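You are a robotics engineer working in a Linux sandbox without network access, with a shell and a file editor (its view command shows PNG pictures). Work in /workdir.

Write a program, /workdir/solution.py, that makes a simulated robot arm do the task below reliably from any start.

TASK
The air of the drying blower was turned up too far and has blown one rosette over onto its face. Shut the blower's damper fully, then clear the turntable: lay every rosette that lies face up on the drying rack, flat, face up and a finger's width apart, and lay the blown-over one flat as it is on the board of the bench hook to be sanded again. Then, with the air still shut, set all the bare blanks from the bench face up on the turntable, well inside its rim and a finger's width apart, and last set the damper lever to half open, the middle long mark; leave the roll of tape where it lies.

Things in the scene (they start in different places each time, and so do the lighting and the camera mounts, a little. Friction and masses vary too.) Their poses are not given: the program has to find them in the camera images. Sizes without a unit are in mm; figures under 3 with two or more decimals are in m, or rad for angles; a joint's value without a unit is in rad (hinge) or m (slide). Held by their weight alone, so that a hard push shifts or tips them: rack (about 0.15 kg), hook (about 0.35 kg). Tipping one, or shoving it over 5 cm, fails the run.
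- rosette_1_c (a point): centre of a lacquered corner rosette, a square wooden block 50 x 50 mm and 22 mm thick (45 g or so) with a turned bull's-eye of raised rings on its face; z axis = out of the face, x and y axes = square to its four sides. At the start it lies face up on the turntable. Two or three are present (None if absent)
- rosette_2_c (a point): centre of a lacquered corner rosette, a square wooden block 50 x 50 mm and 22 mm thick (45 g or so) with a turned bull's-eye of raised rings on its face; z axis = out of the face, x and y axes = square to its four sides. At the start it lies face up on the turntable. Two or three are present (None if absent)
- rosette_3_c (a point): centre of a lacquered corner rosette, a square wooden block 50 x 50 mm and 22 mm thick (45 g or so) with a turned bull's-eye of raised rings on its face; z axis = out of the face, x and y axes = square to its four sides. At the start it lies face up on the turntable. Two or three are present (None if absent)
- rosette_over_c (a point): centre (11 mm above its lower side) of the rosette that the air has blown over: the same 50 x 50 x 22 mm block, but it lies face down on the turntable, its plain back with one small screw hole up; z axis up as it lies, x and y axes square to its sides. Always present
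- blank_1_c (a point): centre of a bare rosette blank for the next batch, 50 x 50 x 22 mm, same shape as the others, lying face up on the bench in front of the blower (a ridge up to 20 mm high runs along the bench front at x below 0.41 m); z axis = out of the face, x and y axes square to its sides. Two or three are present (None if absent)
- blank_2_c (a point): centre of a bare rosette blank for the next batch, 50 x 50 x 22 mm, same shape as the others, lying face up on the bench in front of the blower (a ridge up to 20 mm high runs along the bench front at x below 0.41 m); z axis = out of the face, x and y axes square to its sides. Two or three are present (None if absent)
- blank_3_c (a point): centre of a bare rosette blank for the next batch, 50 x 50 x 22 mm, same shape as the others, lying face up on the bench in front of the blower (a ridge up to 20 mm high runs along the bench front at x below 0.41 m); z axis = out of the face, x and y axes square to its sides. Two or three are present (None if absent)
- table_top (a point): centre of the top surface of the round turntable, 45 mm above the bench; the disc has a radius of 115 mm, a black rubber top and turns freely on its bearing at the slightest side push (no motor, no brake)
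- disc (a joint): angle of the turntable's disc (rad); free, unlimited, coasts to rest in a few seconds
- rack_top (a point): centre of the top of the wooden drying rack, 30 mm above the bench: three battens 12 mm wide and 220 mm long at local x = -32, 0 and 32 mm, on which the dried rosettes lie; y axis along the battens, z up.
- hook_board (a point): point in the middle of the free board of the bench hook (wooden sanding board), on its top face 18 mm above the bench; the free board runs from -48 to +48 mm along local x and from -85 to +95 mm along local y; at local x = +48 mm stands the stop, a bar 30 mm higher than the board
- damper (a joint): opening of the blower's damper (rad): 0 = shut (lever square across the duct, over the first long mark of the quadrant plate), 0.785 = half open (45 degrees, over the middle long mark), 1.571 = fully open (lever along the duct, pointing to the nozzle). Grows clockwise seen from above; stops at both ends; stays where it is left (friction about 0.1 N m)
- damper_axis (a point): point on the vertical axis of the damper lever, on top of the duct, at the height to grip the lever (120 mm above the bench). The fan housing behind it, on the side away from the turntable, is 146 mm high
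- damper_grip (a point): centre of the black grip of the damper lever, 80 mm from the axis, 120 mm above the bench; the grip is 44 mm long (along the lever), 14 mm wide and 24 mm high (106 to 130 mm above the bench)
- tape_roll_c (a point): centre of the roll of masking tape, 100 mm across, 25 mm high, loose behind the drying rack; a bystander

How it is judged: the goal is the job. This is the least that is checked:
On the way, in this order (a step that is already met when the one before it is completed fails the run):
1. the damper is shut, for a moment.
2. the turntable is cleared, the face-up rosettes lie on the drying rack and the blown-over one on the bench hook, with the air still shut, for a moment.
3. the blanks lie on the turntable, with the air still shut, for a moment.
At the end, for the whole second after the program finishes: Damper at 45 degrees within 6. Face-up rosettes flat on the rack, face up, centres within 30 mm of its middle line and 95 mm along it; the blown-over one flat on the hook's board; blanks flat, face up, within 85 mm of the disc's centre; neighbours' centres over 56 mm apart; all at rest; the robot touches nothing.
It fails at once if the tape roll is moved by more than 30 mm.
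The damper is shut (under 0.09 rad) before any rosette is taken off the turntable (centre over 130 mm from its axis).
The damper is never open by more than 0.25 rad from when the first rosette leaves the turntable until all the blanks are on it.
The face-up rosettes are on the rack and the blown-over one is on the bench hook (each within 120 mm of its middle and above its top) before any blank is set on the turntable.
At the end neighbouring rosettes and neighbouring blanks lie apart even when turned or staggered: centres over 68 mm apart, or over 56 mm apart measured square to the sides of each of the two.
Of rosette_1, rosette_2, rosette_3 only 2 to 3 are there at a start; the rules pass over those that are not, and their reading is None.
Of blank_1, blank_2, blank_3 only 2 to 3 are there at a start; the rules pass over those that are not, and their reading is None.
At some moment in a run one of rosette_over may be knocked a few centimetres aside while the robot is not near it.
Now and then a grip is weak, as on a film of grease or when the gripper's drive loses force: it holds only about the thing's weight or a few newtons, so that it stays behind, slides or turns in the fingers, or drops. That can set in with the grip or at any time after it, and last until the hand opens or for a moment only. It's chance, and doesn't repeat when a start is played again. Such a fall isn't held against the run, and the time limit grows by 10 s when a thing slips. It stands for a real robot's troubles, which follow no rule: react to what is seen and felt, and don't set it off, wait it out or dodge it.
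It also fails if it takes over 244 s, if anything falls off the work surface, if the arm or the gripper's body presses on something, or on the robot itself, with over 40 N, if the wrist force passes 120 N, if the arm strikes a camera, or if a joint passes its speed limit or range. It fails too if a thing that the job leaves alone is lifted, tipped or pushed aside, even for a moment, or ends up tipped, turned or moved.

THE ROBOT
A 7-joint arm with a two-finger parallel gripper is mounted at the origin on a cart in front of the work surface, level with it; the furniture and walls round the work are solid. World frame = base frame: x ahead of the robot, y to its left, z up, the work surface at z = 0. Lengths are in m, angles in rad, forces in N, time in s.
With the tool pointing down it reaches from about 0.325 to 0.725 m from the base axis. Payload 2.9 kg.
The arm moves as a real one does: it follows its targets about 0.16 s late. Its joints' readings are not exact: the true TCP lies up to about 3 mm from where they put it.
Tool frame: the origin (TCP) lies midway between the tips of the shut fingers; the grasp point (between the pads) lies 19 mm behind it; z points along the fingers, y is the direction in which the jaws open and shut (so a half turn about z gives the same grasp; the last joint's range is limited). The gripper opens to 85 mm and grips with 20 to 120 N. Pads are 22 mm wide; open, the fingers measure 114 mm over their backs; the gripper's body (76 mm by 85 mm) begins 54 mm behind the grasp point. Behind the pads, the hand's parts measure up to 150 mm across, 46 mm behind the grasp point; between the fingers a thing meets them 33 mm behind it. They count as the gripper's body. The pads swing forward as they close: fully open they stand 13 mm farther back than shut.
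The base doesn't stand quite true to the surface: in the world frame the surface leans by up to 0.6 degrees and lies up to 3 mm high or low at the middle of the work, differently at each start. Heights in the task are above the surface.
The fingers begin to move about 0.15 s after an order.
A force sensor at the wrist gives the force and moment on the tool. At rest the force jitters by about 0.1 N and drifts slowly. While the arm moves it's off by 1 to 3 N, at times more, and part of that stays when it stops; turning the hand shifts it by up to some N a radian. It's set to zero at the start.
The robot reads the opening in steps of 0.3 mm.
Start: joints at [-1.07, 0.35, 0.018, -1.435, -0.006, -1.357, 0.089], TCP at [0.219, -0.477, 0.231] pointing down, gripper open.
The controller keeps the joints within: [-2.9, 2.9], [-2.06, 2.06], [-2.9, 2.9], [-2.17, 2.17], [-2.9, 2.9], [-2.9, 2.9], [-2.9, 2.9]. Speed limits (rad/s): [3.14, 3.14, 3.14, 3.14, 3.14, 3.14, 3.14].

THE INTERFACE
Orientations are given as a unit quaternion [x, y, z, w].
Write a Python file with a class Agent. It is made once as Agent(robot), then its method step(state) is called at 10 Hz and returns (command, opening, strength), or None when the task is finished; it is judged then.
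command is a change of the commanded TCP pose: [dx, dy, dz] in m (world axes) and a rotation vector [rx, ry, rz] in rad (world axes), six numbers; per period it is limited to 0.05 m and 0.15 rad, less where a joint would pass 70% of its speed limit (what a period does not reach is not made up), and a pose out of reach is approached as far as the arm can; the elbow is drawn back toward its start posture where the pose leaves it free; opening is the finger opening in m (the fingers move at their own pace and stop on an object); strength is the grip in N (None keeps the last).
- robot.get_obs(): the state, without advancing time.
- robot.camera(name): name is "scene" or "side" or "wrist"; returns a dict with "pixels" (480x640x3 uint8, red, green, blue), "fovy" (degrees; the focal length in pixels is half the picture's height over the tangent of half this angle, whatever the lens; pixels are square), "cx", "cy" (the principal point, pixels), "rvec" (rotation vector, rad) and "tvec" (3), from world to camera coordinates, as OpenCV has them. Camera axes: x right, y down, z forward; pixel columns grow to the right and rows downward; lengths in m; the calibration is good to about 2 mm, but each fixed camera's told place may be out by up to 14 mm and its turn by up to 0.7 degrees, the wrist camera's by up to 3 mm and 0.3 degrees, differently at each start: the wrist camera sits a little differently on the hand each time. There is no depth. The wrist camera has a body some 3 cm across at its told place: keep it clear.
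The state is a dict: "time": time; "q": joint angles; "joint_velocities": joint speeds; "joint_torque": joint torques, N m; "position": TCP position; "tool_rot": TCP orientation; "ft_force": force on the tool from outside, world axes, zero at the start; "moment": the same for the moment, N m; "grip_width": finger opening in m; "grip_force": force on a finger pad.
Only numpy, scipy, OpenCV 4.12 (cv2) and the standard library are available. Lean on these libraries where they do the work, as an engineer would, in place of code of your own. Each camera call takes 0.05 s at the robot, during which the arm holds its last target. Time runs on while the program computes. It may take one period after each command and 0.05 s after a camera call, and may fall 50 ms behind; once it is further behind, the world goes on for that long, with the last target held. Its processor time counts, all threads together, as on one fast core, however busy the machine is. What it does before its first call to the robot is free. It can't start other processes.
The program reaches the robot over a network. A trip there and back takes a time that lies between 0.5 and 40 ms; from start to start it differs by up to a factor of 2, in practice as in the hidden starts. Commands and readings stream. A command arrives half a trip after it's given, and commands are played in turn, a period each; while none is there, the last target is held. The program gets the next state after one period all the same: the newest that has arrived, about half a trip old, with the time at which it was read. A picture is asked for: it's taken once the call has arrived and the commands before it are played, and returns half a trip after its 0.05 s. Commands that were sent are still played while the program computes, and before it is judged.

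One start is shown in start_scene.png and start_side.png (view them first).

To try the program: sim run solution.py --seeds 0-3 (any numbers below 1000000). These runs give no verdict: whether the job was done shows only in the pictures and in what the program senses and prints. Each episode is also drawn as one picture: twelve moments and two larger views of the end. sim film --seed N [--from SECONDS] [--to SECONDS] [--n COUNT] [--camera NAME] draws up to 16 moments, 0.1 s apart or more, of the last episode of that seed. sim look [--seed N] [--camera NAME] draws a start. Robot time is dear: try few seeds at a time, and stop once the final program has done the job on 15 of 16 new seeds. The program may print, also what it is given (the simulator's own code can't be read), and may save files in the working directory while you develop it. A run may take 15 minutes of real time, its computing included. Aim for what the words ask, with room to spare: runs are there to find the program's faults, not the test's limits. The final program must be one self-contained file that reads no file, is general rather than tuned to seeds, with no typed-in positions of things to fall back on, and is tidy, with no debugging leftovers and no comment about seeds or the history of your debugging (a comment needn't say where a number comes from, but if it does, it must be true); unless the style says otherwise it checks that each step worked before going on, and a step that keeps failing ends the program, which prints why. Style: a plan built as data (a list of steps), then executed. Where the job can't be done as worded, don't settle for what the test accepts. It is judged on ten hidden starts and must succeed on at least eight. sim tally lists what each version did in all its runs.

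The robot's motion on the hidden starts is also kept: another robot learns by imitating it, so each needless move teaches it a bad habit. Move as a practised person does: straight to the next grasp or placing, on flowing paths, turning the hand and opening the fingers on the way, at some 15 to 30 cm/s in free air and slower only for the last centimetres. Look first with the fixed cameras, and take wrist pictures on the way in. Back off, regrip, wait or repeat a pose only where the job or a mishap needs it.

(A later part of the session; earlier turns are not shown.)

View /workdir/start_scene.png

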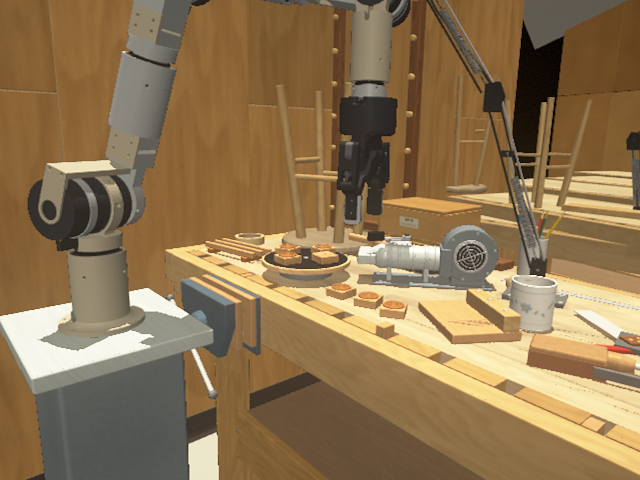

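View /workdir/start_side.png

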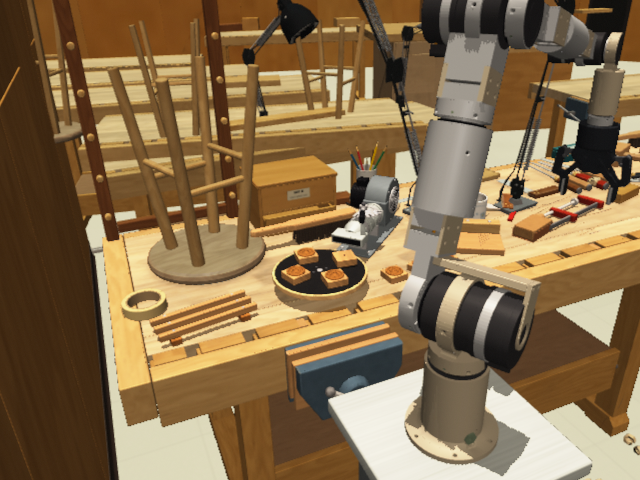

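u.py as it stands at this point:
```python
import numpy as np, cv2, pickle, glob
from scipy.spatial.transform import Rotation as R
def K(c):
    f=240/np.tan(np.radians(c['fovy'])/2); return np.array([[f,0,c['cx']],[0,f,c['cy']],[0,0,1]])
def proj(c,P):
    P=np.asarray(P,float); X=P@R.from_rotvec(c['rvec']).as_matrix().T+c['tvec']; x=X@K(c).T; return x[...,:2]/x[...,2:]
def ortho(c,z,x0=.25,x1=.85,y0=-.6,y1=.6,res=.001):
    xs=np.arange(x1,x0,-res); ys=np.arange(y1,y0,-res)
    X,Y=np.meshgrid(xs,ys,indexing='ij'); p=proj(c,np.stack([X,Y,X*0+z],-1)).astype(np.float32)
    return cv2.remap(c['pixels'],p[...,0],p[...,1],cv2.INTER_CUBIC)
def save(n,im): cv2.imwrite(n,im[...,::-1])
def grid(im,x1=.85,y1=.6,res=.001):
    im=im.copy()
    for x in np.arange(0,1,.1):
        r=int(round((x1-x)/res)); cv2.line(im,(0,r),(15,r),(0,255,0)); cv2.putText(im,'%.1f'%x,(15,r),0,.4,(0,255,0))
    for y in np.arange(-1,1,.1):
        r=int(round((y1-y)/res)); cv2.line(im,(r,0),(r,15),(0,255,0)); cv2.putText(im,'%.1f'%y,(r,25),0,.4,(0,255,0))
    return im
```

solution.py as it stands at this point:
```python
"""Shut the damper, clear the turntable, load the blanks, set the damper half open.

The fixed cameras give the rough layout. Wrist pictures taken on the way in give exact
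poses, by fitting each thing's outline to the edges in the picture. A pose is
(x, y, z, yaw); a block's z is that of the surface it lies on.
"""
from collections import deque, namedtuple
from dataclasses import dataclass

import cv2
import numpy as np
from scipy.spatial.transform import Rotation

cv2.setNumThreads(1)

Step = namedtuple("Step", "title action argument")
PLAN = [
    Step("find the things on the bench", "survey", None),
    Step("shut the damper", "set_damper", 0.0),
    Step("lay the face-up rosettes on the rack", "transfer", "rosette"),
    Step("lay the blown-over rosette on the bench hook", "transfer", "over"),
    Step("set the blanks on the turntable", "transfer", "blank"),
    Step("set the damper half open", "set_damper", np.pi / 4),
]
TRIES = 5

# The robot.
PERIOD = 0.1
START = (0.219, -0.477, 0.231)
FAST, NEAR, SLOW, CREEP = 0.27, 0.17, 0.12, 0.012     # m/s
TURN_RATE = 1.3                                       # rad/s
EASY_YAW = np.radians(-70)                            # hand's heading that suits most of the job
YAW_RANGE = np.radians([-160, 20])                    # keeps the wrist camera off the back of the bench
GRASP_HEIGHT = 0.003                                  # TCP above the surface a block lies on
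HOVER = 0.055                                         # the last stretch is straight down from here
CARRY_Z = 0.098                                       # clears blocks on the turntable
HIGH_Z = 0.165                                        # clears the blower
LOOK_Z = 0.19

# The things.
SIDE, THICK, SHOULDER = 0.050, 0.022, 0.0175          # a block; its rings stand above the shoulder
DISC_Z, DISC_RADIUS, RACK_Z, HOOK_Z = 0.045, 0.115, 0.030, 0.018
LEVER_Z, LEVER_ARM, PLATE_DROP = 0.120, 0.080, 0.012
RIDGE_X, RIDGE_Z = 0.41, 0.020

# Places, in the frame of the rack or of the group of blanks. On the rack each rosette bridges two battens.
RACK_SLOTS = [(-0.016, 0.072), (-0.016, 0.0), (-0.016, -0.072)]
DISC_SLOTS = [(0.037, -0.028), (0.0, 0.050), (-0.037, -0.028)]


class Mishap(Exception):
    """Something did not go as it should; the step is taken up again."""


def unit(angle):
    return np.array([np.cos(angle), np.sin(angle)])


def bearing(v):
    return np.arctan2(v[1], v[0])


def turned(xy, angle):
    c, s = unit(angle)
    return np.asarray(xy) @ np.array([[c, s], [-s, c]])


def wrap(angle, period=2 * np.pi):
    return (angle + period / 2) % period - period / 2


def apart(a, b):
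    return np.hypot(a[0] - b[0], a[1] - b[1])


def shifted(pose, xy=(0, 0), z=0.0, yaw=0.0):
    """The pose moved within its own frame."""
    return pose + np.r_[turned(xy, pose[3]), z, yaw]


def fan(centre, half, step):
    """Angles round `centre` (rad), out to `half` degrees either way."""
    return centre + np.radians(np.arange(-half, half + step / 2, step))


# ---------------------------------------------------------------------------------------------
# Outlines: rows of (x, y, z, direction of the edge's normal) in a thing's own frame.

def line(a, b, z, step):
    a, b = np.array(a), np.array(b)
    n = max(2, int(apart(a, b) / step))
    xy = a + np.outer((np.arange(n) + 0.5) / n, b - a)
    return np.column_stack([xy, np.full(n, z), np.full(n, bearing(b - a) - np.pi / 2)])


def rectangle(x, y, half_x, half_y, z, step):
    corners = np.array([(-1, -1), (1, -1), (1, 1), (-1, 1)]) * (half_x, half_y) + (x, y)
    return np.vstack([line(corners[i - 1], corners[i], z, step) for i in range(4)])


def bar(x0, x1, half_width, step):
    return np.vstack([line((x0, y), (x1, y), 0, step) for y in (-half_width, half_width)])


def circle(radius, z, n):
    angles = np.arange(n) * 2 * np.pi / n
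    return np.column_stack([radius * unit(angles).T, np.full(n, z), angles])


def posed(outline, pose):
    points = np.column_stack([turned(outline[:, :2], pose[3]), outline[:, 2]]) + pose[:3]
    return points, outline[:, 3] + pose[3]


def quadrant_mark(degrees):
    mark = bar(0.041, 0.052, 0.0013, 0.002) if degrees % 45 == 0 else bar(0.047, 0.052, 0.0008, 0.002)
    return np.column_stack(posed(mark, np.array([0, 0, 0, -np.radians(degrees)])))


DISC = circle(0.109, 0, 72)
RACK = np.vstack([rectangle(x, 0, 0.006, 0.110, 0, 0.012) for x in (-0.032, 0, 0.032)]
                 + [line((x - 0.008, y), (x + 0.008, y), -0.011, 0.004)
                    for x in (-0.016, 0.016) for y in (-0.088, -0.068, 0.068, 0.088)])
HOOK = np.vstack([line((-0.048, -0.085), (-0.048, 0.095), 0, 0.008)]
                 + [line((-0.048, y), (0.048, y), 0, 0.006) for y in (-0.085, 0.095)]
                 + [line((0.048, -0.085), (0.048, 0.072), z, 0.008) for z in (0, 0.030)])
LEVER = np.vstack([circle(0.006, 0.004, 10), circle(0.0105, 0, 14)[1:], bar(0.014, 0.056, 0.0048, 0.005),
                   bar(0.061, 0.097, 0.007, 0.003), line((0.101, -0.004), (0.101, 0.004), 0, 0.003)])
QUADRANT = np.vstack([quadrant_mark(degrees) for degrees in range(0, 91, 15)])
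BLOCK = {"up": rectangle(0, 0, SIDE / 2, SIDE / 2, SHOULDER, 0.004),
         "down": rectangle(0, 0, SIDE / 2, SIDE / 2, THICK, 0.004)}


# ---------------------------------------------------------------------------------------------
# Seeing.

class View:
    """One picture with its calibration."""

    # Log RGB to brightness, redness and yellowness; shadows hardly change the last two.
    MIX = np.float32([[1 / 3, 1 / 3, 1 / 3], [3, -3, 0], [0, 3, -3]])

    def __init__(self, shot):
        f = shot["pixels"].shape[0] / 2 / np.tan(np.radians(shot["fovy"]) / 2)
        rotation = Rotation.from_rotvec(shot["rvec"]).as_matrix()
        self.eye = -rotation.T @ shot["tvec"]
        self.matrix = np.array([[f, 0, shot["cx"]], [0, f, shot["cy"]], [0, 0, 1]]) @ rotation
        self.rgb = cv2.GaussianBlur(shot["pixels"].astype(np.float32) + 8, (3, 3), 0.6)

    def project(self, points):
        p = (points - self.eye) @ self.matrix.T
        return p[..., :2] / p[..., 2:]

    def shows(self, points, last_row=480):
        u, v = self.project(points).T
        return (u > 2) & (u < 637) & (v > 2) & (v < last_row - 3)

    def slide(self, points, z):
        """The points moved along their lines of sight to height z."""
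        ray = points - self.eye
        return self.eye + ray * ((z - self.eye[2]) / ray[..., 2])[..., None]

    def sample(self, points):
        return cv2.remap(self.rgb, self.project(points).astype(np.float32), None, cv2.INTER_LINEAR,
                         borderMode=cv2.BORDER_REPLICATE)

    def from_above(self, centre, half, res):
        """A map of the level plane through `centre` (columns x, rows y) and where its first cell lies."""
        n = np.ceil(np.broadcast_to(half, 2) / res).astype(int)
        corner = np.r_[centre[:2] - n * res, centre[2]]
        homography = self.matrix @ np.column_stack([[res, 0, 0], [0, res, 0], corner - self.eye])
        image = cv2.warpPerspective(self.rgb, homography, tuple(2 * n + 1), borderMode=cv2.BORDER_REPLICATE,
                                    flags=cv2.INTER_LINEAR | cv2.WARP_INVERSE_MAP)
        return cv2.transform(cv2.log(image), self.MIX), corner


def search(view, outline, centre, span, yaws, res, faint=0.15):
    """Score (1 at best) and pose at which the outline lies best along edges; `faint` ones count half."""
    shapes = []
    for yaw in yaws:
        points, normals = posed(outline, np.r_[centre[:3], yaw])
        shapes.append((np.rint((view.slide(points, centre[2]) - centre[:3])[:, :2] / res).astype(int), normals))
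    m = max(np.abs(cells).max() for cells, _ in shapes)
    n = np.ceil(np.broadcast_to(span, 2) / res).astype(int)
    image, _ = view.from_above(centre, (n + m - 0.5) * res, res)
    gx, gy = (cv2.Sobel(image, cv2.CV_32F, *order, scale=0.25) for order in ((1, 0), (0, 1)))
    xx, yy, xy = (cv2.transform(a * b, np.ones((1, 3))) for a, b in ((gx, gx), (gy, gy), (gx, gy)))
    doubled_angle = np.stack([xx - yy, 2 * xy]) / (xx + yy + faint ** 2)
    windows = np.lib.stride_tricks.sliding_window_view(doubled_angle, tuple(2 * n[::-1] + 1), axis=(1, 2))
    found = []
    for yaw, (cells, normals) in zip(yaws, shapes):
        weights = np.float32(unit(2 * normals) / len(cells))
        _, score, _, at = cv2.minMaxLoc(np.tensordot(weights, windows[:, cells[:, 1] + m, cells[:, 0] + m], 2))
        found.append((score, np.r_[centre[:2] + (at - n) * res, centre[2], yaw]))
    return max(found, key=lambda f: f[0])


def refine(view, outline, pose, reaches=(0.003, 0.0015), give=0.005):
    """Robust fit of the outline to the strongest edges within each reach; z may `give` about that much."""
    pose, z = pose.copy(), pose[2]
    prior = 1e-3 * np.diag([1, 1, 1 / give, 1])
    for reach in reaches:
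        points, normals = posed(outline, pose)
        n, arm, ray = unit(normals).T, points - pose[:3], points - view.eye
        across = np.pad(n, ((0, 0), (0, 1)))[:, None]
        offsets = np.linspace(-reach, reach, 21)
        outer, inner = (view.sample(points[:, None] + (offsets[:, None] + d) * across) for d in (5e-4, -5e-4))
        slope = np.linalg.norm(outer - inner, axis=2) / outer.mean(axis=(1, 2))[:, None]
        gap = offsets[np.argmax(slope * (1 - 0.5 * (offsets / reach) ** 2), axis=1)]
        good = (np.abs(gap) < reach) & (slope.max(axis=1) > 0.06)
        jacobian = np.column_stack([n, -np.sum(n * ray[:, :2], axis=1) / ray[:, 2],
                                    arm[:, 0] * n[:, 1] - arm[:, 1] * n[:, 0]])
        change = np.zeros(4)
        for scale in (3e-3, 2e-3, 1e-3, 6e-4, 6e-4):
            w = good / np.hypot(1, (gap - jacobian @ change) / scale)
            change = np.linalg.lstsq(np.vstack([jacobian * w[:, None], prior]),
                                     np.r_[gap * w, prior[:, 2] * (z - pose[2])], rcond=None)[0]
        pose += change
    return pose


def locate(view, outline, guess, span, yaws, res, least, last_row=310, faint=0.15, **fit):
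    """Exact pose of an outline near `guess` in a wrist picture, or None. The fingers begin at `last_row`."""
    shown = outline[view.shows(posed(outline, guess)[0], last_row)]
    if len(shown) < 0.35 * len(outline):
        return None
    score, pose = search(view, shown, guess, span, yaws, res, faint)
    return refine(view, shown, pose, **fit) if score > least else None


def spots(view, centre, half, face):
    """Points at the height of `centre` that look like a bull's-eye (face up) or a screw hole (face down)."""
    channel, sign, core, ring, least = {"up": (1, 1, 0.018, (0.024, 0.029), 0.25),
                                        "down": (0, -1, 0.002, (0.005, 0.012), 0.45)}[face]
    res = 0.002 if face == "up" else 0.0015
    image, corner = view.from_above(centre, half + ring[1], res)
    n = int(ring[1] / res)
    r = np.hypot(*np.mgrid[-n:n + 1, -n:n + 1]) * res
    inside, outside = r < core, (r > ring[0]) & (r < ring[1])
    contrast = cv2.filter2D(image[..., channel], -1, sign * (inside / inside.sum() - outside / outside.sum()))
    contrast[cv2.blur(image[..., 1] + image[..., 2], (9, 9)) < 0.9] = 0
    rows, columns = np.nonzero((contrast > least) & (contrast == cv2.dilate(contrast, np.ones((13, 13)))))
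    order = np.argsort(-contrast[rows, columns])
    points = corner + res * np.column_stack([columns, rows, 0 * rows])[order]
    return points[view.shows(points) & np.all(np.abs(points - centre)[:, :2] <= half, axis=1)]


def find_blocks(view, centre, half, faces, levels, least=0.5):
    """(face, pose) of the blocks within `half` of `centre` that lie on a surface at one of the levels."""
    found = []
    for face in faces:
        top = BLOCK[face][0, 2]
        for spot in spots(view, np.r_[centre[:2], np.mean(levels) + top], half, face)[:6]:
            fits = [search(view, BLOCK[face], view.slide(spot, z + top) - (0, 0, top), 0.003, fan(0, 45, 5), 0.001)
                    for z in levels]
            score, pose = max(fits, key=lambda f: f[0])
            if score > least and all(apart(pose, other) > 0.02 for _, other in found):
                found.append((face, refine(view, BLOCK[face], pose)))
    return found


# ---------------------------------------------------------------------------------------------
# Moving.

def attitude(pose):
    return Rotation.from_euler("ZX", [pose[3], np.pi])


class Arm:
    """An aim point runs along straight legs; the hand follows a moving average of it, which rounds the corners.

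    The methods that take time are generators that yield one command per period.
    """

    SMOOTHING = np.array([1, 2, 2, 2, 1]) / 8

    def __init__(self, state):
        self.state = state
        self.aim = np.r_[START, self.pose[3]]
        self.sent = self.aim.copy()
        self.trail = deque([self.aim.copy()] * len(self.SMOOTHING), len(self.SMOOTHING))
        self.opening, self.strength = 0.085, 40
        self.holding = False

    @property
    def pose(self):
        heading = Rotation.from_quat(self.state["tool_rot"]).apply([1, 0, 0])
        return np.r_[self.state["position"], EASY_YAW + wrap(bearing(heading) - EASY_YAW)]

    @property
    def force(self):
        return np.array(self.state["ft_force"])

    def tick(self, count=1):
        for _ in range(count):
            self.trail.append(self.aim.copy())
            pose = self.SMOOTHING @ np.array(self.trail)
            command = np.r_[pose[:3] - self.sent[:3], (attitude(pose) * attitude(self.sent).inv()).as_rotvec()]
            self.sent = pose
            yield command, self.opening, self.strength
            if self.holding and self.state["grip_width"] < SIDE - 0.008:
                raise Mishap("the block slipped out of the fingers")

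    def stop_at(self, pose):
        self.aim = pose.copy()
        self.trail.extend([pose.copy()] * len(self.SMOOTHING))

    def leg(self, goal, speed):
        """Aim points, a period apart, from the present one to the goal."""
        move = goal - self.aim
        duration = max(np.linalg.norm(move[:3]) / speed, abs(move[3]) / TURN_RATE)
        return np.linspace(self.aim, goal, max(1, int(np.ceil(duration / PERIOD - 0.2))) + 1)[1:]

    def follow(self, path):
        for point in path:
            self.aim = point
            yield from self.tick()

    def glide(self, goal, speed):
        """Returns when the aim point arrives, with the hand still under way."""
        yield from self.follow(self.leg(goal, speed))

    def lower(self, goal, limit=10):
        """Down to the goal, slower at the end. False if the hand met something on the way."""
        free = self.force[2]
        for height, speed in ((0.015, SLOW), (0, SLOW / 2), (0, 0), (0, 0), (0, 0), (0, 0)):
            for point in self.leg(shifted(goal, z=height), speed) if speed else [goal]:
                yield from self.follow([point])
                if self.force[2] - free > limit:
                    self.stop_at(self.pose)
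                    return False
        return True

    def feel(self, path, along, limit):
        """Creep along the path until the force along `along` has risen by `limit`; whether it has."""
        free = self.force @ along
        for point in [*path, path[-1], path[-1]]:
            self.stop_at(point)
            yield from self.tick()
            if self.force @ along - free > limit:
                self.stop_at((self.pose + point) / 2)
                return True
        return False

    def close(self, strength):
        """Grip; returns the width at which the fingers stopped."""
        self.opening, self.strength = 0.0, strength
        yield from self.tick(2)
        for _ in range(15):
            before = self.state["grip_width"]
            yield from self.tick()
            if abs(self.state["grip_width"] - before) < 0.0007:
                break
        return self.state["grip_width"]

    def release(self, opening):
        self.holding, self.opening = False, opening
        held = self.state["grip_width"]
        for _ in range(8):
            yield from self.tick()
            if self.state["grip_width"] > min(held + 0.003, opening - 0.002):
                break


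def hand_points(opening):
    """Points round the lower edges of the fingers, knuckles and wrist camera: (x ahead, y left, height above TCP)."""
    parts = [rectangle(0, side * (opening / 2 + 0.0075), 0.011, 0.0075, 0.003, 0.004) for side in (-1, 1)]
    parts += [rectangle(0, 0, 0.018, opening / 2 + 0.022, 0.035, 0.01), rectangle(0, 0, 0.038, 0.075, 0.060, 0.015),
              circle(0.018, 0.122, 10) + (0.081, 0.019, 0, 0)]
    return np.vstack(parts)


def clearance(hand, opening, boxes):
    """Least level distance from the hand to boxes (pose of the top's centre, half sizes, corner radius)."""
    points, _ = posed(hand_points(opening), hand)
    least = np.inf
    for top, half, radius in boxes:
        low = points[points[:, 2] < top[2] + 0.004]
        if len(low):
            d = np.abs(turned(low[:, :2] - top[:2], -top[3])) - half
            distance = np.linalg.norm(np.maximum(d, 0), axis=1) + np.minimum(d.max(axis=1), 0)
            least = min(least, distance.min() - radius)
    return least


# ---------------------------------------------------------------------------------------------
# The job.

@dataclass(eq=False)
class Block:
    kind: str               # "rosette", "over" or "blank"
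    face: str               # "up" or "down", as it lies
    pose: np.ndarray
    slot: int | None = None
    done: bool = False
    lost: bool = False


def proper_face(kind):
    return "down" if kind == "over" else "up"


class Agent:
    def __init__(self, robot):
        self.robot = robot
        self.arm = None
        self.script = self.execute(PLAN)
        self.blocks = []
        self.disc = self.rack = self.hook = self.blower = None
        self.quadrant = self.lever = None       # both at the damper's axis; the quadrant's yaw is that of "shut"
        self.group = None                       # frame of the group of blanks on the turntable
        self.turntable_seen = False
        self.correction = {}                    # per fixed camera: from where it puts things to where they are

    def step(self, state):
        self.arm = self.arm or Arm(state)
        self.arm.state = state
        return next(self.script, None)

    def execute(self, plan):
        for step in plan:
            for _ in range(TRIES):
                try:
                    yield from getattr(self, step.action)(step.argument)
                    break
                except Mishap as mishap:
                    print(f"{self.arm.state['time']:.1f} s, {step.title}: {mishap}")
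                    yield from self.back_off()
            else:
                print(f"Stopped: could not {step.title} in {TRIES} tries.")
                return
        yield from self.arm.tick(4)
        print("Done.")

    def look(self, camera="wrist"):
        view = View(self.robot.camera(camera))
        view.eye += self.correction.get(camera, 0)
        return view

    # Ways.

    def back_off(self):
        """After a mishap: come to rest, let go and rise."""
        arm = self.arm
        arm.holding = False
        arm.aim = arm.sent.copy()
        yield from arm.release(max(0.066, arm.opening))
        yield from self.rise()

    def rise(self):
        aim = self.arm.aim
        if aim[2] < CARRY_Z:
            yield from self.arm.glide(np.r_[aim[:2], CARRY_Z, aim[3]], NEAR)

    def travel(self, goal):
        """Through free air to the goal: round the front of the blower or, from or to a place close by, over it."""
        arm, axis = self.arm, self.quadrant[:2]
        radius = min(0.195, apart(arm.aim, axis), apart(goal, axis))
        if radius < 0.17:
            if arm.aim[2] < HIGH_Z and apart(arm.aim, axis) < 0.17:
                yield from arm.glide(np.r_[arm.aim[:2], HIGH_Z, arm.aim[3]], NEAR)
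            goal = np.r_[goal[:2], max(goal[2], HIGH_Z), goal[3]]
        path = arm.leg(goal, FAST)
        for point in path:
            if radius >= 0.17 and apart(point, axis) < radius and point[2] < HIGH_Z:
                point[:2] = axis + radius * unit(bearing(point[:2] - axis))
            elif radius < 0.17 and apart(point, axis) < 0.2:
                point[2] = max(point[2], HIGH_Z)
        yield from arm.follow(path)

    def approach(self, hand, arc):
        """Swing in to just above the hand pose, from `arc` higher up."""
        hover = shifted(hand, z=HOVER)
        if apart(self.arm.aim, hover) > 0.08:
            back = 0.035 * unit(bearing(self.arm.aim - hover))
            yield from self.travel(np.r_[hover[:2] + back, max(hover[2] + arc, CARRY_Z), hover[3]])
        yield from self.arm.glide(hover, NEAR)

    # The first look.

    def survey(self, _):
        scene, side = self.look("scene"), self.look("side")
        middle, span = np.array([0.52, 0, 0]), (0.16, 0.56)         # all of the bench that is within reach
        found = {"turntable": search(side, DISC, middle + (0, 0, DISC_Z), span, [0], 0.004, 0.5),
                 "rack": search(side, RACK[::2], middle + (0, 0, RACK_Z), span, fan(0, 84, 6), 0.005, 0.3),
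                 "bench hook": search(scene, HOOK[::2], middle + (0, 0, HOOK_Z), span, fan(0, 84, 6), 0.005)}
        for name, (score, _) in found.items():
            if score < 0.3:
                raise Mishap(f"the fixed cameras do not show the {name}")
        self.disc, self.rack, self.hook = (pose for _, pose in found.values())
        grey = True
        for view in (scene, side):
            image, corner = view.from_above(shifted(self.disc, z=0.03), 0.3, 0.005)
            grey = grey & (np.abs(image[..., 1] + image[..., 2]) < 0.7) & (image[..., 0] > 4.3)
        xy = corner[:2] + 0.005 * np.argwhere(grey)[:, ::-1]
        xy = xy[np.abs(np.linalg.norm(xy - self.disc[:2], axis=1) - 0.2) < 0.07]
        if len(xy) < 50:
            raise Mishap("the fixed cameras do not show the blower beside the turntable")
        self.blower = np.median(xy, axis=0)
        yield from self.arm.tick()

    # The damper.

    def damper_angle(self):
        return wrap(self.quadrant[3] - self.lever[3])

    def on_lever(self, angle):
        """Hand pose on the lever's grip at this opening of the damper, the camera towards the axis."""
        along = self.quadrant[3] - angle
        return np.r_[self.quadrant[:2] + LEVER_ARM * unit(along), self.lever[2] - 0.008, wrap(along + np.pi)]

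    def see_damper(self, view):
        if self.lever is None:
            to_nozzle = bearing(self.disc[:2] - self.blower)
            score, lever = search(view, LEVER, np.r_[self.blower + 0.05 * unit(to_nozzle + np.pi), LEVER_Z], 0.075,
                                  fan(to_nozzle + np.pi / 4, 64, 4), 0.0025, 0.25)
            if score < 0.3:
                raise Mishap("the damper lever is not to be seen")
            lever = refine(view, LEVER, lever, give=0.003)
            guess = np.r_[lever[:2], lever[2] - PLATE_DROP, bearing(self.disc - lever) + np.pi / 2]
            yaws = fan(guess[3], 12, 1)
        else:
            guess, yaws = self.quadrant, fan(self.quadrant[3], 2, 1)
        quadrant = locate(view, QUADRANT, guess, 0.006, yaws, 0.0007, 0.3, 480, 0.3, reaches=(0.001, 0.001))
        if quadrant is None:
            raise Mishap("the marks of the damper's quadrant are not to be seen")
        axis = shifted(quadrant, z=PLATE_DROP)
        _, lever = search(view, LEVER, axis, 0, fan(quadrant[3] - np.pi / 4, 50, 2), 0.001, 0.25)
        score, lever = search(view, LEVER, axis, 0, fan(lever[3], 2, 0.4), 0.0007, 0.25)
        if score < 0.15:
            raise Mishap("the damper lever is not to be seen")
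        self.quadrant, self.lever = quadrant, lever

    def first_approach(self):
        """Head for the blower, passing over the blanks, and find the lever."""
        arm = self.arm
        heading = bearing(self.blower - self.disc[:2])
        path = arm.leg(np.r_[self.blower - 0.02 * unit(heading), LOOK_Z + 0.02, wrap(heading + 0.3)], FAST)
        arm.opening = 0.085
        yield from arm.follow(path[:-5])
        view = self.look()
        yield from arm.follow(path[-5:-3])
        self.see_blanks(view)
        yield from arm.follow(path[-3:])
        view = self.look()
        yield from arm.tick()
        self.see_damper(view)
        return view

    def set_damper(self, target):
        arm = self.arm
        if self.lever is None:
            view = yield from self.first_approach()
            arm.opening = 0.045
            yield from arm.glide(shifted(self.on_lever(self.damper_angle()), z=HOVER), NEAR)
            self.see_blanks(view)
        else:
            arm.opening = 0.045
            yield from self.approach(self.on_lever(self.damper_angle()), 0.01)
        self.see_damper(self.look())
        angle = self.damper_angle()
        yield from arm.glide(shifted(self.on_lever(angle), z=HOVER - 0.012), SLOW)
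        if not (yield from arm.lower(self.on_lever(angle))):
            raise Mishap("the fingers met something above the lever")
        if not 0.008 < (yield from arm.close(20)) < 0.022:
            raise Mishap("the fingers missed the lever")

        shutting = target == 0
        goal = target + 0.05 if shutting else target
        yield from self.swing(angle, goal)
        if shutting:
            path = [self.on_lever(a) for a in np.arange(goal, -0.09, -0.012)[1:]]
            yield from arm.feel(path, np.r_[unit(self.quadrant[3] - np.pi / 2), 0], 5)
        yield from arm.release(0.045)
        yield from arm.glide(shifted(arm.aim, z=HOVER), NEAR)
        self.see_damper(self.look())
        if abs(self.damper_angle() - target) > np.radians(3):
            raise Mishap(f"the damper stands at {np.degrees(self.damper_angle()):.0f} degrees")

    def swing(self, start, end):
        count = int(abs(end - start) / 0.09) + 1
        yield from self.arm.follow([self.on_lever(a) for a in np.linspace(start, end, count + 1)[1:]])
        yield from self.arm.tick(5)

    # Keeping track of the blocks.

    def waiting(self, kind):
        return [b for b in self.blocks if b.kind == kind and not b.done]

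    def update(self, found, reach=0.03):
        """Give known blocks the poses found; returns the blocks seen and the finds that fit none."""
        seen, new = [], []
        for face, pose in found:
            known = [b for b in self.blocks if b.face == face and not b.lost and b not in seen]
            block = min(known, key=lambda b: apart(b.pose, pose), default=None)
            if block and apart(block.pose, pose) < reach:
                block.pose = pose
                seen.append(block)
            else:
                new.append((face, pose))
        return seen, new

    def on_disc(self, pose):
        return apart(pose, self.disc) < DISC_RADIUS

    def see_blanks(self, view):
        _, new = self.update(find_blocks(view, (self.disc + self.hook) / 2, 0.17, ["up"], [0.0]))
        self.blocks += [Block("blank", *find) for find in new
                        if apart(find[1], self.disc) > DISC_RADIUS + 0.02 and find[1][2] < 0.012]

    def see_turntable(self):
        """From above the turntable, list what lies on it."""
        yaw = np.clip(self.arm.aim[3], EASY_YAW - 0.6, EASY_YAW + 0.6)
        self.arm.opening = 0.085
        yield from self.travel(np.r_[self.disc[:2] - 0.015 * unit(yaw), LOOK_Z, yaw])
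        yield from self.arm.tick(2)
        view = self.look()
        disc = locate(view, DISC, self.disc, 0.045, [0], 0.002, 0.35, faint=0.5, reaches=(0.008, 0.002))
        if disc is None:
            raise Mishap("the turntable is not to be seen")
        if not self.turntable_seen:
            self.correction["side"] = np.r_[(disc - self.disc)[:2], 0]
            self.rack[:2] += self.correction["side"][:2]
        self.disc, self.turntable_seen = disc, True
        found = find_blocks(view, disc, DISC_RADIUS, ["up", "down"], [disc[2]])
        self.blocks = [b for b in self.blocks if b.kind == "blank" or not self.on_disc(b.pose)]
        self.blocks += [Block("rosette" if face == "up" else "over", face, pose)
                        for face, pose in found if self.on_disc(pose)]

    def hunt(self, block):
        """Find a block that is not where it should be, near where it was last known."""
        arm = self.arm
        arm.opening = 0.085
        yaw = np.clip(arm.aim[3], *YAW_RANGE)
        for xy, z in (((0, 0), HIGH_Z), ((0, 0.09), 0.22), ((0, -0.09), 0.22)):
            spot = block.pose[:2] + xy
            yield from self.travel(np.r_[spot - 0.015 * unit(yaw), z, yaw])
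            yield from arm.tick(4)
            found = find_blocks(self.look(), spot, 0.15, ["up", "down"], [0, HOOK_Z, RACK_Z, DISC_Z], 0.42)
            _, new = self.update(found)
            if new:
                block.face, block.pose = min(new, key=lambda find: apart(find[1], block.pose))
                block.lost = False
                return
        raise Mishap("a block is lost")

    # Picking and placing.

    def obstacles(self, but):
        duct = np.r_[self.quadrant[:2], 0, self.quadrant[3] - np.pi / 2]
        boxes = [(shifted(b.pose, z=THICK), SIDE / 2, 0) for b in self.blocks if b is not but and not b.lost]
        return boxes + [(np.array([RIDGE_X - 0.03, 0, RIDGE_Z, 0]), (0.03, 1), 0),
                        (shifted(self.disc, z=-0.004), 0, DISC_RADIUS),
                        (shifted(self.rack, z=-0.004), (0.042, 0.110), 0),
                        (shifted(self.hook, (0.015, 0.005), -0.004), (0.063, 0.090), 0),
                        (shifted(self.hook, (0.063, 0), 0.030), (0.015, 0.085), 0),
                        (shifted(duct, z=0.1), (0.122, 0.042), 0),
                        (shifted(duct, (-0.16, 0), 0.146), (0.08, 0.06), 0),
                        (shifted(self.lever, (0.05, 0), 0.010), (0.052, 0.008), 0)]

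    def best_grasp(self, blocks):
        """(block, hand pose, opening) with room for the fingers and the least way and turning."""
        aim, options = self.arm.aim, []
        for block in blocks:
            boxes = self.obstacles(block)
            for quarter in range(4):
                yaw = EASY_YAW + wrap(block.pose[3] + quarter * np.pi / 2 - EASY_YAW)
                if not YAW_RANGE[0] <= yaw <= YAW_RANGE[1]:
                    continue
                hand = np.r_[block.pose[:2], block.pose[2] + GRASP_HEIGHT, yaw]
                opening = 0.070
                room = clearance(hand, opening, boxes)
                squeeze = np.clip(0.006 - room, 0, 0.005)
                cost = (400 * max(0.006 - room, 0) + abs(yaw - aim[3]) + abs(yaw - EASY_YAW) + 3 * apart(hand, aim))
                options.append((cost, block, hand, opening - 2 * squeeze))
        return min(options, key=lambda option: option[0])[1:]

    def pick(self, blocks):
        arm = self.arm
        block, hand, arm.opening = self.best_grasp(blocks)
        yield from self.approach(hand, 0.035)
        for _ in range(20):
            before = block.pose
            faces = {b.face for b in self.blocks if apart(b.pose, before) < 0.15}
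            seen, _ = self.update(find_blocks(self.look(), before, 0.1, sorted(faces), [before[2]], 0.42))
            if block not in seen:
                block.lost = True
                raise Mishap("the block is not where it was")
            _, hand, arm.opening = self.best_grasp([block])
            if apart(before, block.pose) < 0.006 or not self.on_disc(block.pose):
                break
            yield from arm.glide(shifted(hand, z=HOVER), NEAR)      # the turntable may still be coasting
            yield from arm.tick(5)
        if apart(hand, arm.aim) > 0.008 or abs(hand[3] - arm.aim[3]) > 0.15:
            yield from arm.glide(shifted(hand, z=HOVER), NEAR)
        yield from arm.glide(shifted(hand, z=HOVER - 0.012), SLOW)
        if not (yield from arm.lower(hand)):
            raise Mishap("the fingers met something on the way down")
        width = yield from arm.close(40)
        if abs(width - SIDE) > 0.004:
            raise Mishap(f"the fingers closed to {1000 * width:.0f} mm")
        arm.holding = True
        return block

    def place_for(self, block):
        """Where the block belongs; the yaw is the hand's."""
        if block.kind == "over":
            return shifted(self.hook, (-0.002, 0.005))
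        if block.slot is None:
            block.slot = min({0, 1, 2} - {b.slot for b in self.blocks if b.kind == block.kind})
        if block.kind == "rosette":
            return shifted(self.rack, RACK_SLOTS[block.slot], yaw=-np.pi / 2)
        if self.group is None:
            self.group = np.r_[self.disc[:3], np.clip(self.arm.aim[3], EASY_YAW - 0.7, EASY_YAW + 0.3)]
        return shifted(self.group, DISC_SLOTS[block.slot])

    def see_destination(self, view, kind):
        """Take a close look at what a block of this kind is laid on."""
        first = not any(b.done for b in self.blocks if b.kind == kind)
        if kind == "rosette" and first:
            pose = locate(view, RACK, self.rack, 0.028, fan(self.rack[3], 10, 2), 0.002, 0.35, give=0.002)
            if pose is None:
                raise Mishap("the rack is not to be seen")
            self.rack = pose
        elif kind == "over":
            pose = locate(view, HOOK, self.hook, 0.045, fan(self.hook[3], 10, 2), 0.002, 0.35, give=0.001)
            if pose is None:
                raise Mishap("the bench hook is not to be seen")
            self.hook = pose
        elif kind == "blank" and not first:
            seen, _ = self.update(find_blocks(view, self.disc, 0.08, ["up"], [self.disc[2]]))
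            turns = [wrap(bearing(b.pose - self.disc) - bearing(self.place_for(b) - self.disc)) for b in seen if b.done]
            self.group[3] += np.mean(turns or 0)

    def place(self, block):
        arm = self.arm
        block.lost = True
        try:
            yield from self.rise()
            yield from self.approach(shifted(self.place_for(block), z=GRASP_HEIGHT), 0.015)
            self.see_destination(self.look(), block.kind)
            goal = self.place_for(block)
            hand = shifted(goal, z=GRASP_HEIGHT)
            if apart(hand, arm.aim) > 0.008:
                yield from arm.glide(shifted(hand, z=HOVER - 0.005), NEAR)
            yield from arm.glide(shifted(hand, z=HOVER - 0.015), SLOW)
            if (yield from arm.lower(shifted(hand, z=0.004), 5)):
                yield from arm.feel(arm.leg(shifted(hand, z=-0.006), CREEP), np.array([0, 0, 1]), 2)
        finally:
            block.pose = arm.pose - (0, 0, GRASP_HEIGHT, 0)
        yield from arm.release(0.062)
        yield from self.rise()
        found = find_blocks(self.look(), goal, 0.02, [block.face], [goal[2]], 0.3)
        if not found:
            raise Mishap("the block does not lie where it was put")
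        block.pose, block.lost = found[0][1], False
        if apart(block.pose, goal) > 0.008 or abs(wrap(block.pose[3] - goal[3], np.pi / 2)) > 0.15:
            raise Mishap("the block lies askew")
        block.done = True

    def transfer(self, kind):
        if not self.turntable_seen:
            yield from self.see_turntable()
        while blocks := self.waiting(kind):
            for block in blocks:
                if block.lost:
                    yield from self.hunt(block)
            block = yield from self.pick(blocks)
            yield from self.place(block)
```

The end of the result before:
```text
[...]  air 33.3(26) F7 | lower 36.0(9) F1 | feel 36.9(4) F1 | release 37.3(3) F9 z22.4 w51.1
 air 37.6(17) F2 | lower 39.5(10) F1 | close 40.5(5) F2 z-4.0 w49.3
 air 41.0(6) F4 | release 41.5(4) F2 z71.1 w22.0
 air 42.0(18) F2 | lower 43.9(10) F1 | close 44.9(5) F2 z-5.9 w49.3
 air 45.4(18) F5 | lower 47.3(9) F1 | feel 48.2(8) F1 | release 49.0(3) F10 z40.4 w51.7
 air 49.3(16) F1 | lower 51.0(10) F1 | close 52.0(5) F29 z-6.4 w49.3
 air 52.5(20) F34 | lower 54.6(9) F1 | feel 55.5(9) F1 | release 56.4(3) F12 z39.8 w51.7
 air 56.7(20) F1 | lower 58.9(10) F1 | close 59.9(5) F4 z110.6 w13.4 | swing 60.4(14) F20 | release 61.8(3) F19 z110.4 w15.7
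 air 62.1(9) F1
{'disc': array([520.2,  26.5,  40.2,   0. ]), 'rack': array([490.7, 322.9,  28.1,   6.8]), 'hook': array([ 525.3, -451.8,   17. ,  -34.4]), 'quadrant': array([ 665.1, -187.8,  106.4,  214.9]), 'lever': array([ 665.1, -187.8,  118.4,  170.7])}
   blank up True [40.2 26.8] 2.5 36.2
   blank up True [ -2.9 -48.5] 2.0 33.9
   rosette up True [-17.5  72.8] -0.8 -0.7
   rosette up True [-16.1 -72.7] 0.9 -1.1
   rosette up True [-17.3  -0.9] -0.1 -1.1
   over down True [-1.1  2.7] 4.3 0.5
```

```bash
cd /workdir; cat > t6.py <<'E'
from u import *
from solution import *
np.set_printoptions(precision=1,suppress=True,linewidth=220)
DD=[pickle.load(open(f,'rb')) for f in sorted(glob.glob('sv/*'))]
def tri(es,ps):
    A=0;b=0
    for e,p in zip(es,ps):
        d=(p-e)/np.linalg.norm(p-e);M=np.eye(3)-np.outer(d,d);A=A+M;b=b+M@e
    return np.linalg.solve(A,b)
ims=[]
for D in DD:
    V=[View(D[i]) for i in (8,9,11)]
    ds=[locate(v,DISC,np.array([.51,.03,.045,0]),.045,[0],.002,.3,faint=.5,reaches=(.008,.002)) for v in V]
    dz=tri([v.eye for v in V],[d[:3] for d in ds])[2]
    print('disc z',np.array([d[2] for d in ds])*1e3,round(dz*1e3,1))
    B=[find_blocks(v,ds[1],.115,['up','down'],[dz]) for v in V]
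    for f,p in B[1]:
        m=[(v,q) for v,b in zip(V,B) for g,q in b if apart(p,q)<.02]
        if len(m)<2 or m[0][0] is not V[0]: continue
        top=BLOCK[f][0,2]
        o=[f,np.array([q[2]-dz for v,q in m])*1e3,'top',round((tri([v.eye for v,q in m],[q[:3]+[0,0,top] for v,q in m])[2]-dz)*1e3,1)]
        if f=='up':
            c=[refine(v,circle(.022,.018,40),q,give=.05) for v,q in m]
            o+=['circ',np.array([q[2]-dz for q in c])*1e3,round((tri([v.eye for v,q in m],[q[:3]+[0,0,.018] for q in c])[2]-dz)*1e3,1)]
        print('   ',*o)
        if len(ims)<18:
          for i,v in ((8,V[0]),(11,V[2])):
            u=v.project(p[:3]+[0,0,.015]); ims.append(cv2.resize(cv2.getRectSubPix(D[i]['pixels'],(150,150),tuple(u)),None,fx=2,fy=2,interpolation=cv2.INTER_CUBIC))
save('o.png',np.vstack([np.hstack(ims[i:i+6]) for i in (0,6,12)]))
E
python3 t6.py
```

View /workdir/o.png

```text
disc z [41.  39.4 39.7] 42.6
    down [-0.3 -1.8 -3.2] top 19.8
disc z [40.6 39.6 39.9] 40.2
    up [ 1.   0.1 -0.5] top 17.5 circ [6.4 3.5 3.5] 19.5
    up [1.8 0.1 0.1] top 18.0 circ [7.4 5.5 5.3] 19.2
    up [2.5 2.1 1.3] top 19.5 circ [11.4  6.1  5.1] 20.6
disc z [42.5 42.2 42.6] 43.7
    up [-0.8 -2.1 -2.4] top 17.1 circ [3.4 4.6 4.3] 19.0
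    up [-0.3 -0.4 -0.5] top 18.1 circ [9.1 7.4 6.7] 19.7
    up [ 0.6  0.4 -0.1] top 18.9 circ [10.7 10.   8.5] 20.8
    down [ 0.3 -0.9 -1.4] top 22.6
disc z [41.4 40.4 40.8] 47.2
    up [-2.5 -3.4 -4.4] top 19.0 circ [ 2.4 -0.5 -1.5] 19.8
    up [-3.7 -3.7 -5.7] top 16.6 circ [-0.7 -1.3 -1.3] 18.5
    up [-2.9 -4.7 -5.6] top 16.3 circ [ 1.9  0.7 -0.3] 17.7
disc z [46.4 46.2 46.4] 48.2
    up [-0.2 -1.9 -2.9] top 17.4 circ [4.4 2.6 2.6] 19.6
    up [-0.  -0.1 -1.1] top 18.5 circ [7.2 5.6 5.4] 20.1
    down [-0.6 -0.3 -1. ] top 23.3
disc z [45.1 43.9 44.1] 46.0
    up [-1.  -1.9 -2.2] top 17.6 circ [5.4 2.2 1.7] 19.5
    up [ 1.4 -0.  -0.5] top 20.4 circ [11.4  4.9  3.8] 21.1
    up [-0.4 -0.8 -2.6] top 17.3 circ [4.  4.2 3.1] 18.5
```

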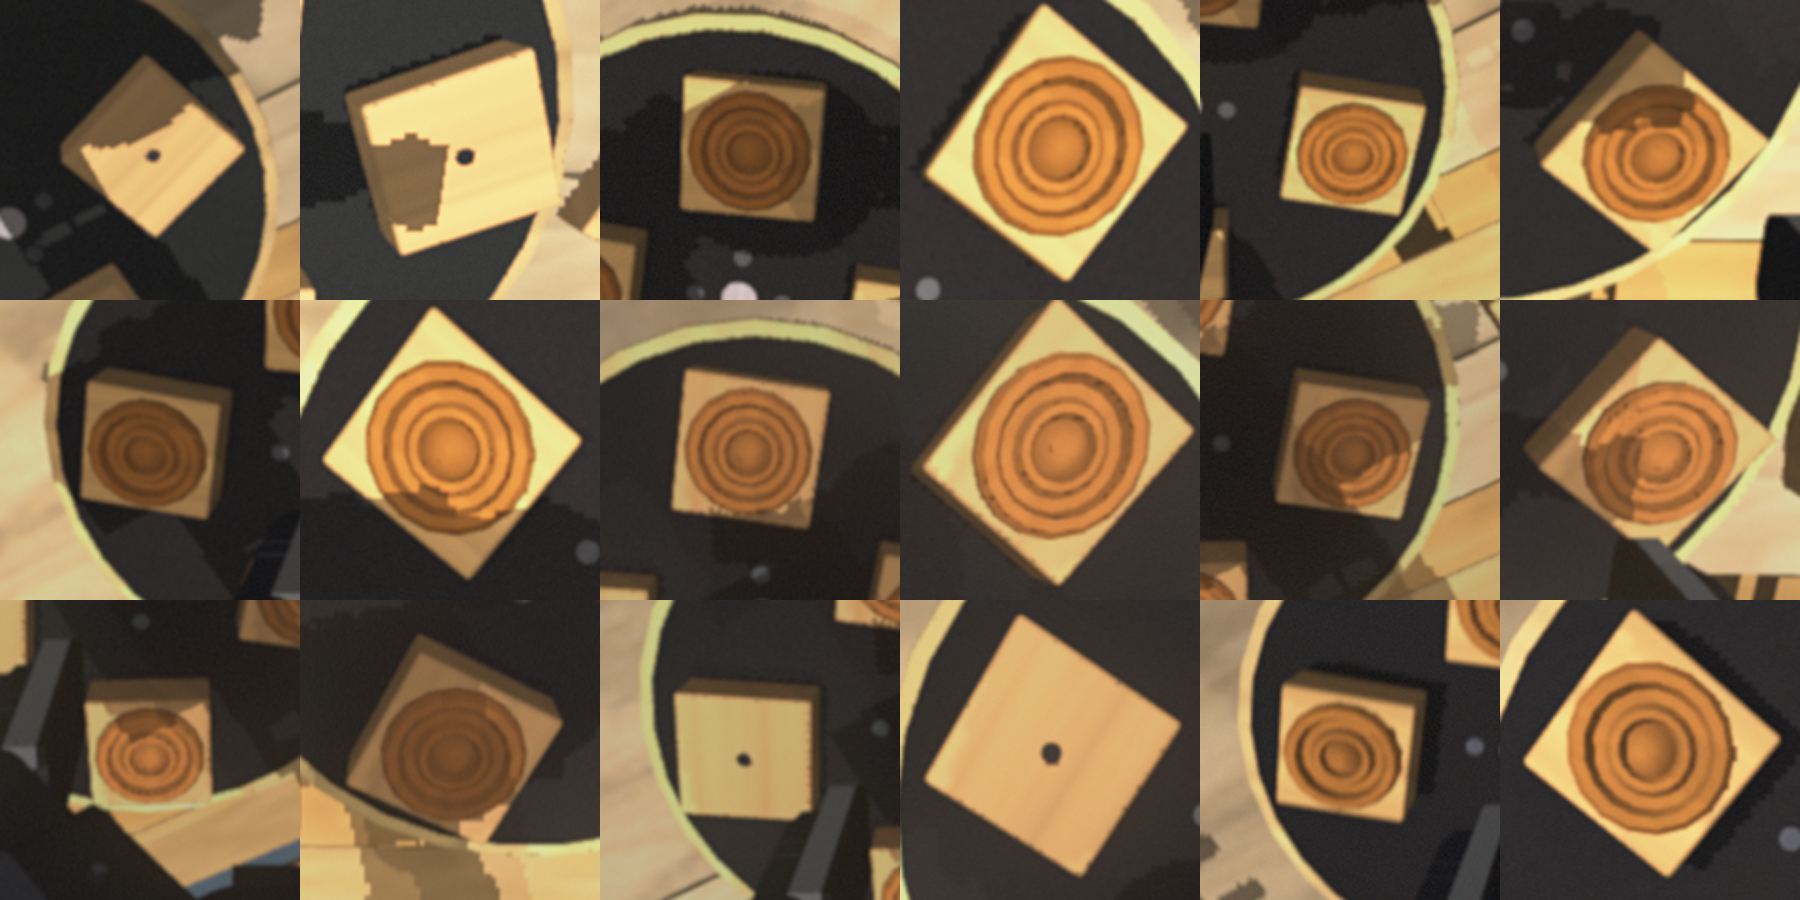

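```bash
cd /workdir; python3 - <<'E'
s=open('solution.py').read()
def rep(a,b,n=1):
    global s
    assert s.count(a)>=1,a
    s=s.replace(a,b)
def between(a,b,new):
    global s
    i=s.index(a); j=s.index(b,i) if b else len(s); s=s[:i]+new+s[j:]
rep("0.050, 0.022, 0.0175 ","0.050, 0.022, 0.018  ")
rep("circle(0.109, 0, 72)","circle(0.1084, 0, 72)")
rep("GRASP_HEIGHT = 0.003","GRASP_HEIGHT = 0.0035")
rep("0.0035                                  #","0.0035                                 #")
rep("from scipy.spatial","from scipy.optimize import linear_sum_assignment\nfrom scipy.spatial")
between('BLOCK = {','\n\n\n# ----','''BLOCK = {"up": np.vstack([rectangle(0, 0, 0.0248, 0.0248, SHOULDER, 0.004), circle(0.0223, 0.0195, 24)]),
         "down": np.vstack([rectangle(0, 0, 0.0248, 0.0248, THICK, 0.004), circle(0.0025, THICK, 8)])}
FOOT = {"up": rectangle(0, 0, 0.0248, 0.0248, 0, 0.004),
        "down": rectangle(0, 0, 0.0248, 0.0248, THICK - SHOULDER, 0.004)}''')
between("def find_blocks","\n\n\n# ----",'''def block_outline(view, face, pose):
    """A block's upper edges, and the lower edges of the sides that face the camera."""
    points, normals = posed(FOOT[face], pose)
    to_eye = view.eye - points
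    return np.vstack([BLOCK[face], FOOT[face][np.sum(to_eye[:, :2] * unit(normals).T, axis=1) > 0.1 * to_eye[:, 2]]])


def find_blocks(view, centre, half, faces, levels, least=0.45):
    """(face, pose) of the blocks within `half` of `centre` that lie on a surface at one of the levels."""
    found = []
    for face in faces:
        top = BLOCK[face][0, 2]
        for spot in spots(view, np.r_[centre[:2], np.mean(levels) + top], half, face)[:6]:
            fits = [search(view, BLOCK[face], view.slide(spot, z + top) - (0, 0, top), 0.003, fan(0, 45, 5), 0.001)
                    for z in levels]
            score, pose = max(fits, key=lambda f: f[0])
            if score > least and all(apart(pose, other) > 0.02 for _, other in found):
                found.append((face, refine(view, block_outline(view, face, pose), pose, (0.002, 0.0012), 0.002)))
    return found''')
open('solution.py','w').write(s)
E
cat > t7.py <<'E'
import sys
from u import *
import solution as so
from solution import *
np.set_printoptions(precision=1,suppress=True,linewidth=220)
L,S=pickle.load(open(sys.argv[1],'rb'))
osearch=so.search
def sp(*a,**k):
    r=osearch(*a,**k); sc.append(round(r[0],2)); return r
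so.search=sp
for i,c in enumerate(S):
    if c['name']!='wrist': continue
    v=View(c); p=c['st']['position']; z=.042 if abs(p[1]-.03)<.14 else .028 if p[1]>.2 else .013 if p[1]<-.36 else -.005
    sc=[]; f=find_blocks(v,p,.13,['up','down'],[z]); print(i,z,sc,[(a,(b*[1e3,1e3,1e3,57.3])) for a,b in f])
E
python3 t7.py runs/2240599.pkl | sed 's/array//g'
```

```text
2 -0.005 [0.84, 0.86, 0.12, 0.07, 0.05, 0.13, 0.06, 0.17] [('up', ([ 472.4, -163.5,   -6.1,   -5.9])), ('up', ([ 479.9, -235.8,   -5.4,   35. ]))]
3 -0.005 [0.84, 0.84, 0.07, 0.03, 0.07, 0.05, 0.07, 0.05] [('up', ([ 478.6, -234.5,   -5.5,   34.9])), ('up', ([ 470.8, -163.1,   -5.7,   -5.6]))]
4 -0.005 [0.86, 0.86, 0.05, 0.08, 0.09, 0.05, 0.06] [('up', ([ 469.3, -163.6,   -5.5,   -5.7])), ('up', ([ 476.7, -234.8,   -6.5,   35.1]))]
5 -0.005 [0.37, 0.1, 0.07, 0.06, 0.11, 0.05] []
6 0.042 [0.82, 0.86, 0.86, 0.19, 0.11, 0.19, 0.02, 0.03, 0.05, 0.03, 0.75] [('up', ([558.4,  78.7,  43.3, -40.4])), ('up', ([575.7, -11.6,  42.8, -38. ])), ('up', ([481.7, -27.9,  42.9, -19.2])), ('down', ([465.2,  64.9,  43.4, -41. ]))]
7 0.042 [0.95, 0.86, 0.75, 0.34, 0.26, 0.11, 0.77, 0.09, 0.04, 0.14, 0.07, 0.18] [('up', ([557.7,  78.5,  42.4, -40.3])), ('up', ([575.2, -11.7,  41.7, -37.6])), ('up', ([481.3, -28.1,  41.9, -19. ])), ('down', ([464.6,  64.7,  43. , -40.9]))]
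8 0.028 [0.16, 0.21, 0.18, 0.16, 0.14, 0.14, 0.12, 0.21, 0.09, 0.24, 0.16, 0.19] []
9 0.028 [0.8, 0.17, 0.1, 0.1, 0.24, 0.06, 0.08, 0.14, 0.14, 0.11] [('up', ([464.9, 392.5,  28.3,   6. ]))]
10 0.042 [0.92, 0.92, 0.07, 0.21, 0.19, 0.16, 0.02, 0.04, 0.05, 0.14] [('up', ([578.8,  -7.7,  42.6, -34. ])), ('up', ([486.2, -30.4,  42.6, -15.4]))]
11 0.028 [0.22, 0.24, 0.24, 0.2, 0.19, 0.24, 0.13, 0.13, 0.18, 0.11, 0.17, 0.15] []
12 0.028 [0.8, 0.21, 0.12, 0.17, 0.22, 0.15, 0.07, 0.08, 0.12, 0.28, 0.08] [('up', ([473.7, 319.2,  28.9,   5.6]))]
13 0.042 [0.76, 0.07, 0.27, 0.64, 0.07, 0.07, 0.34, 0.07, 0.03] [('up', ([578.5,  -7.9,  42.8, -33. ])), ('down', ([461.5,  59.4,  42.4, -36.3]))]
14 -0.005 [0.16, 0.14, 0.1, 0.18, 0.08, 0.12, 0.09, 0.19, 0.14, 0.14, 0.17] []
15 0.028 [0.86, 0.22, 0.11, 0.09, 0.22, 0.12, 0.19, 0.13, 0.13, 0.16, 0.29] [('up', ([481.9, 249. ,  28.2,   6.3]))]
16 0.042 [0.31, 0.44, 0.23, 0.13, 0.14, 0.13, 0.11, 0.16, 0.17, 0.76, 0.08, 0.09] [('down', ([461.4,  60.2,  43. , -38.6]))]
17 0.013 [0.23, 0.24, 0.1, 0.13, 0.15, 0.18, 0.06, 0.14, 0.08, 0.09] []
18 0.013 [0.18, 0.1, 0.21, 0.1, 0.15, 0.1, 0.16, 0.64, 0.14, 0.12, 0.17, 0.21] [('down', ([ 523.5, -446.8,   10.6,  -34.7]))]
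19 -0.005 [0.15, 0.91, 0.19, 0.13, 0.2, 0.1, 0.26, 0.27, 0.13, 0.08, 0.16] [('up', ([ 478.3, -236.3,   -5.6,   35. ]))]
20 -0.005 [0.88, 0.9, 0.14, 0.07, 0.09, 0.16, 0.1, 0.04] [('up', ([ 470.8, -164.8,   -5.5,   -5.9])), ('up', ([ 473.8, -236.7,   -5.7,   34.6]))]
21 -0.005 [0.38, 0.9, 0.18, 0.18, 0.16, 0.22, 0.22, 0.06, 0.17, 0.07, 0.09, 0.06] [('up', ([ 473.9, -237.2,   -6.5,   34.8]))]
22 0.042 [0.23, 0.18, 0.3, 0.16, 0.15, 0.14, 0.09, 0.13, 0.08, 0.08, 0.09, 0.1] []
23 0.042 [0.87, 0.26, 0.12, 0.1, 0.16, 0.13, 0.16] [('up', ([517.5, -22.1,  42.4,  33.9]))]
24 -0.005 [0.89, 0.12, 0.14, 0.08, 0.15, 0.1, 0.07, 0.08] [('up', ([ 470. , -164.3,   -6.2,   -6.3]))]
25 0.042 [0.26, 0.26, 0.13, 0.19, 0.09, 0.22, 0.06, 0.1, 0.08, 0.08, 0.03, 0.11] []
26 0.042 [0.87, 0.2, 0.04, 0.19, 0.03, 0.16] [('up', ([560.6,  53.1,  42.8,  36.2]))]
27 -0.005 [] []
28 -0.005 [0.1, 0.03] []
```

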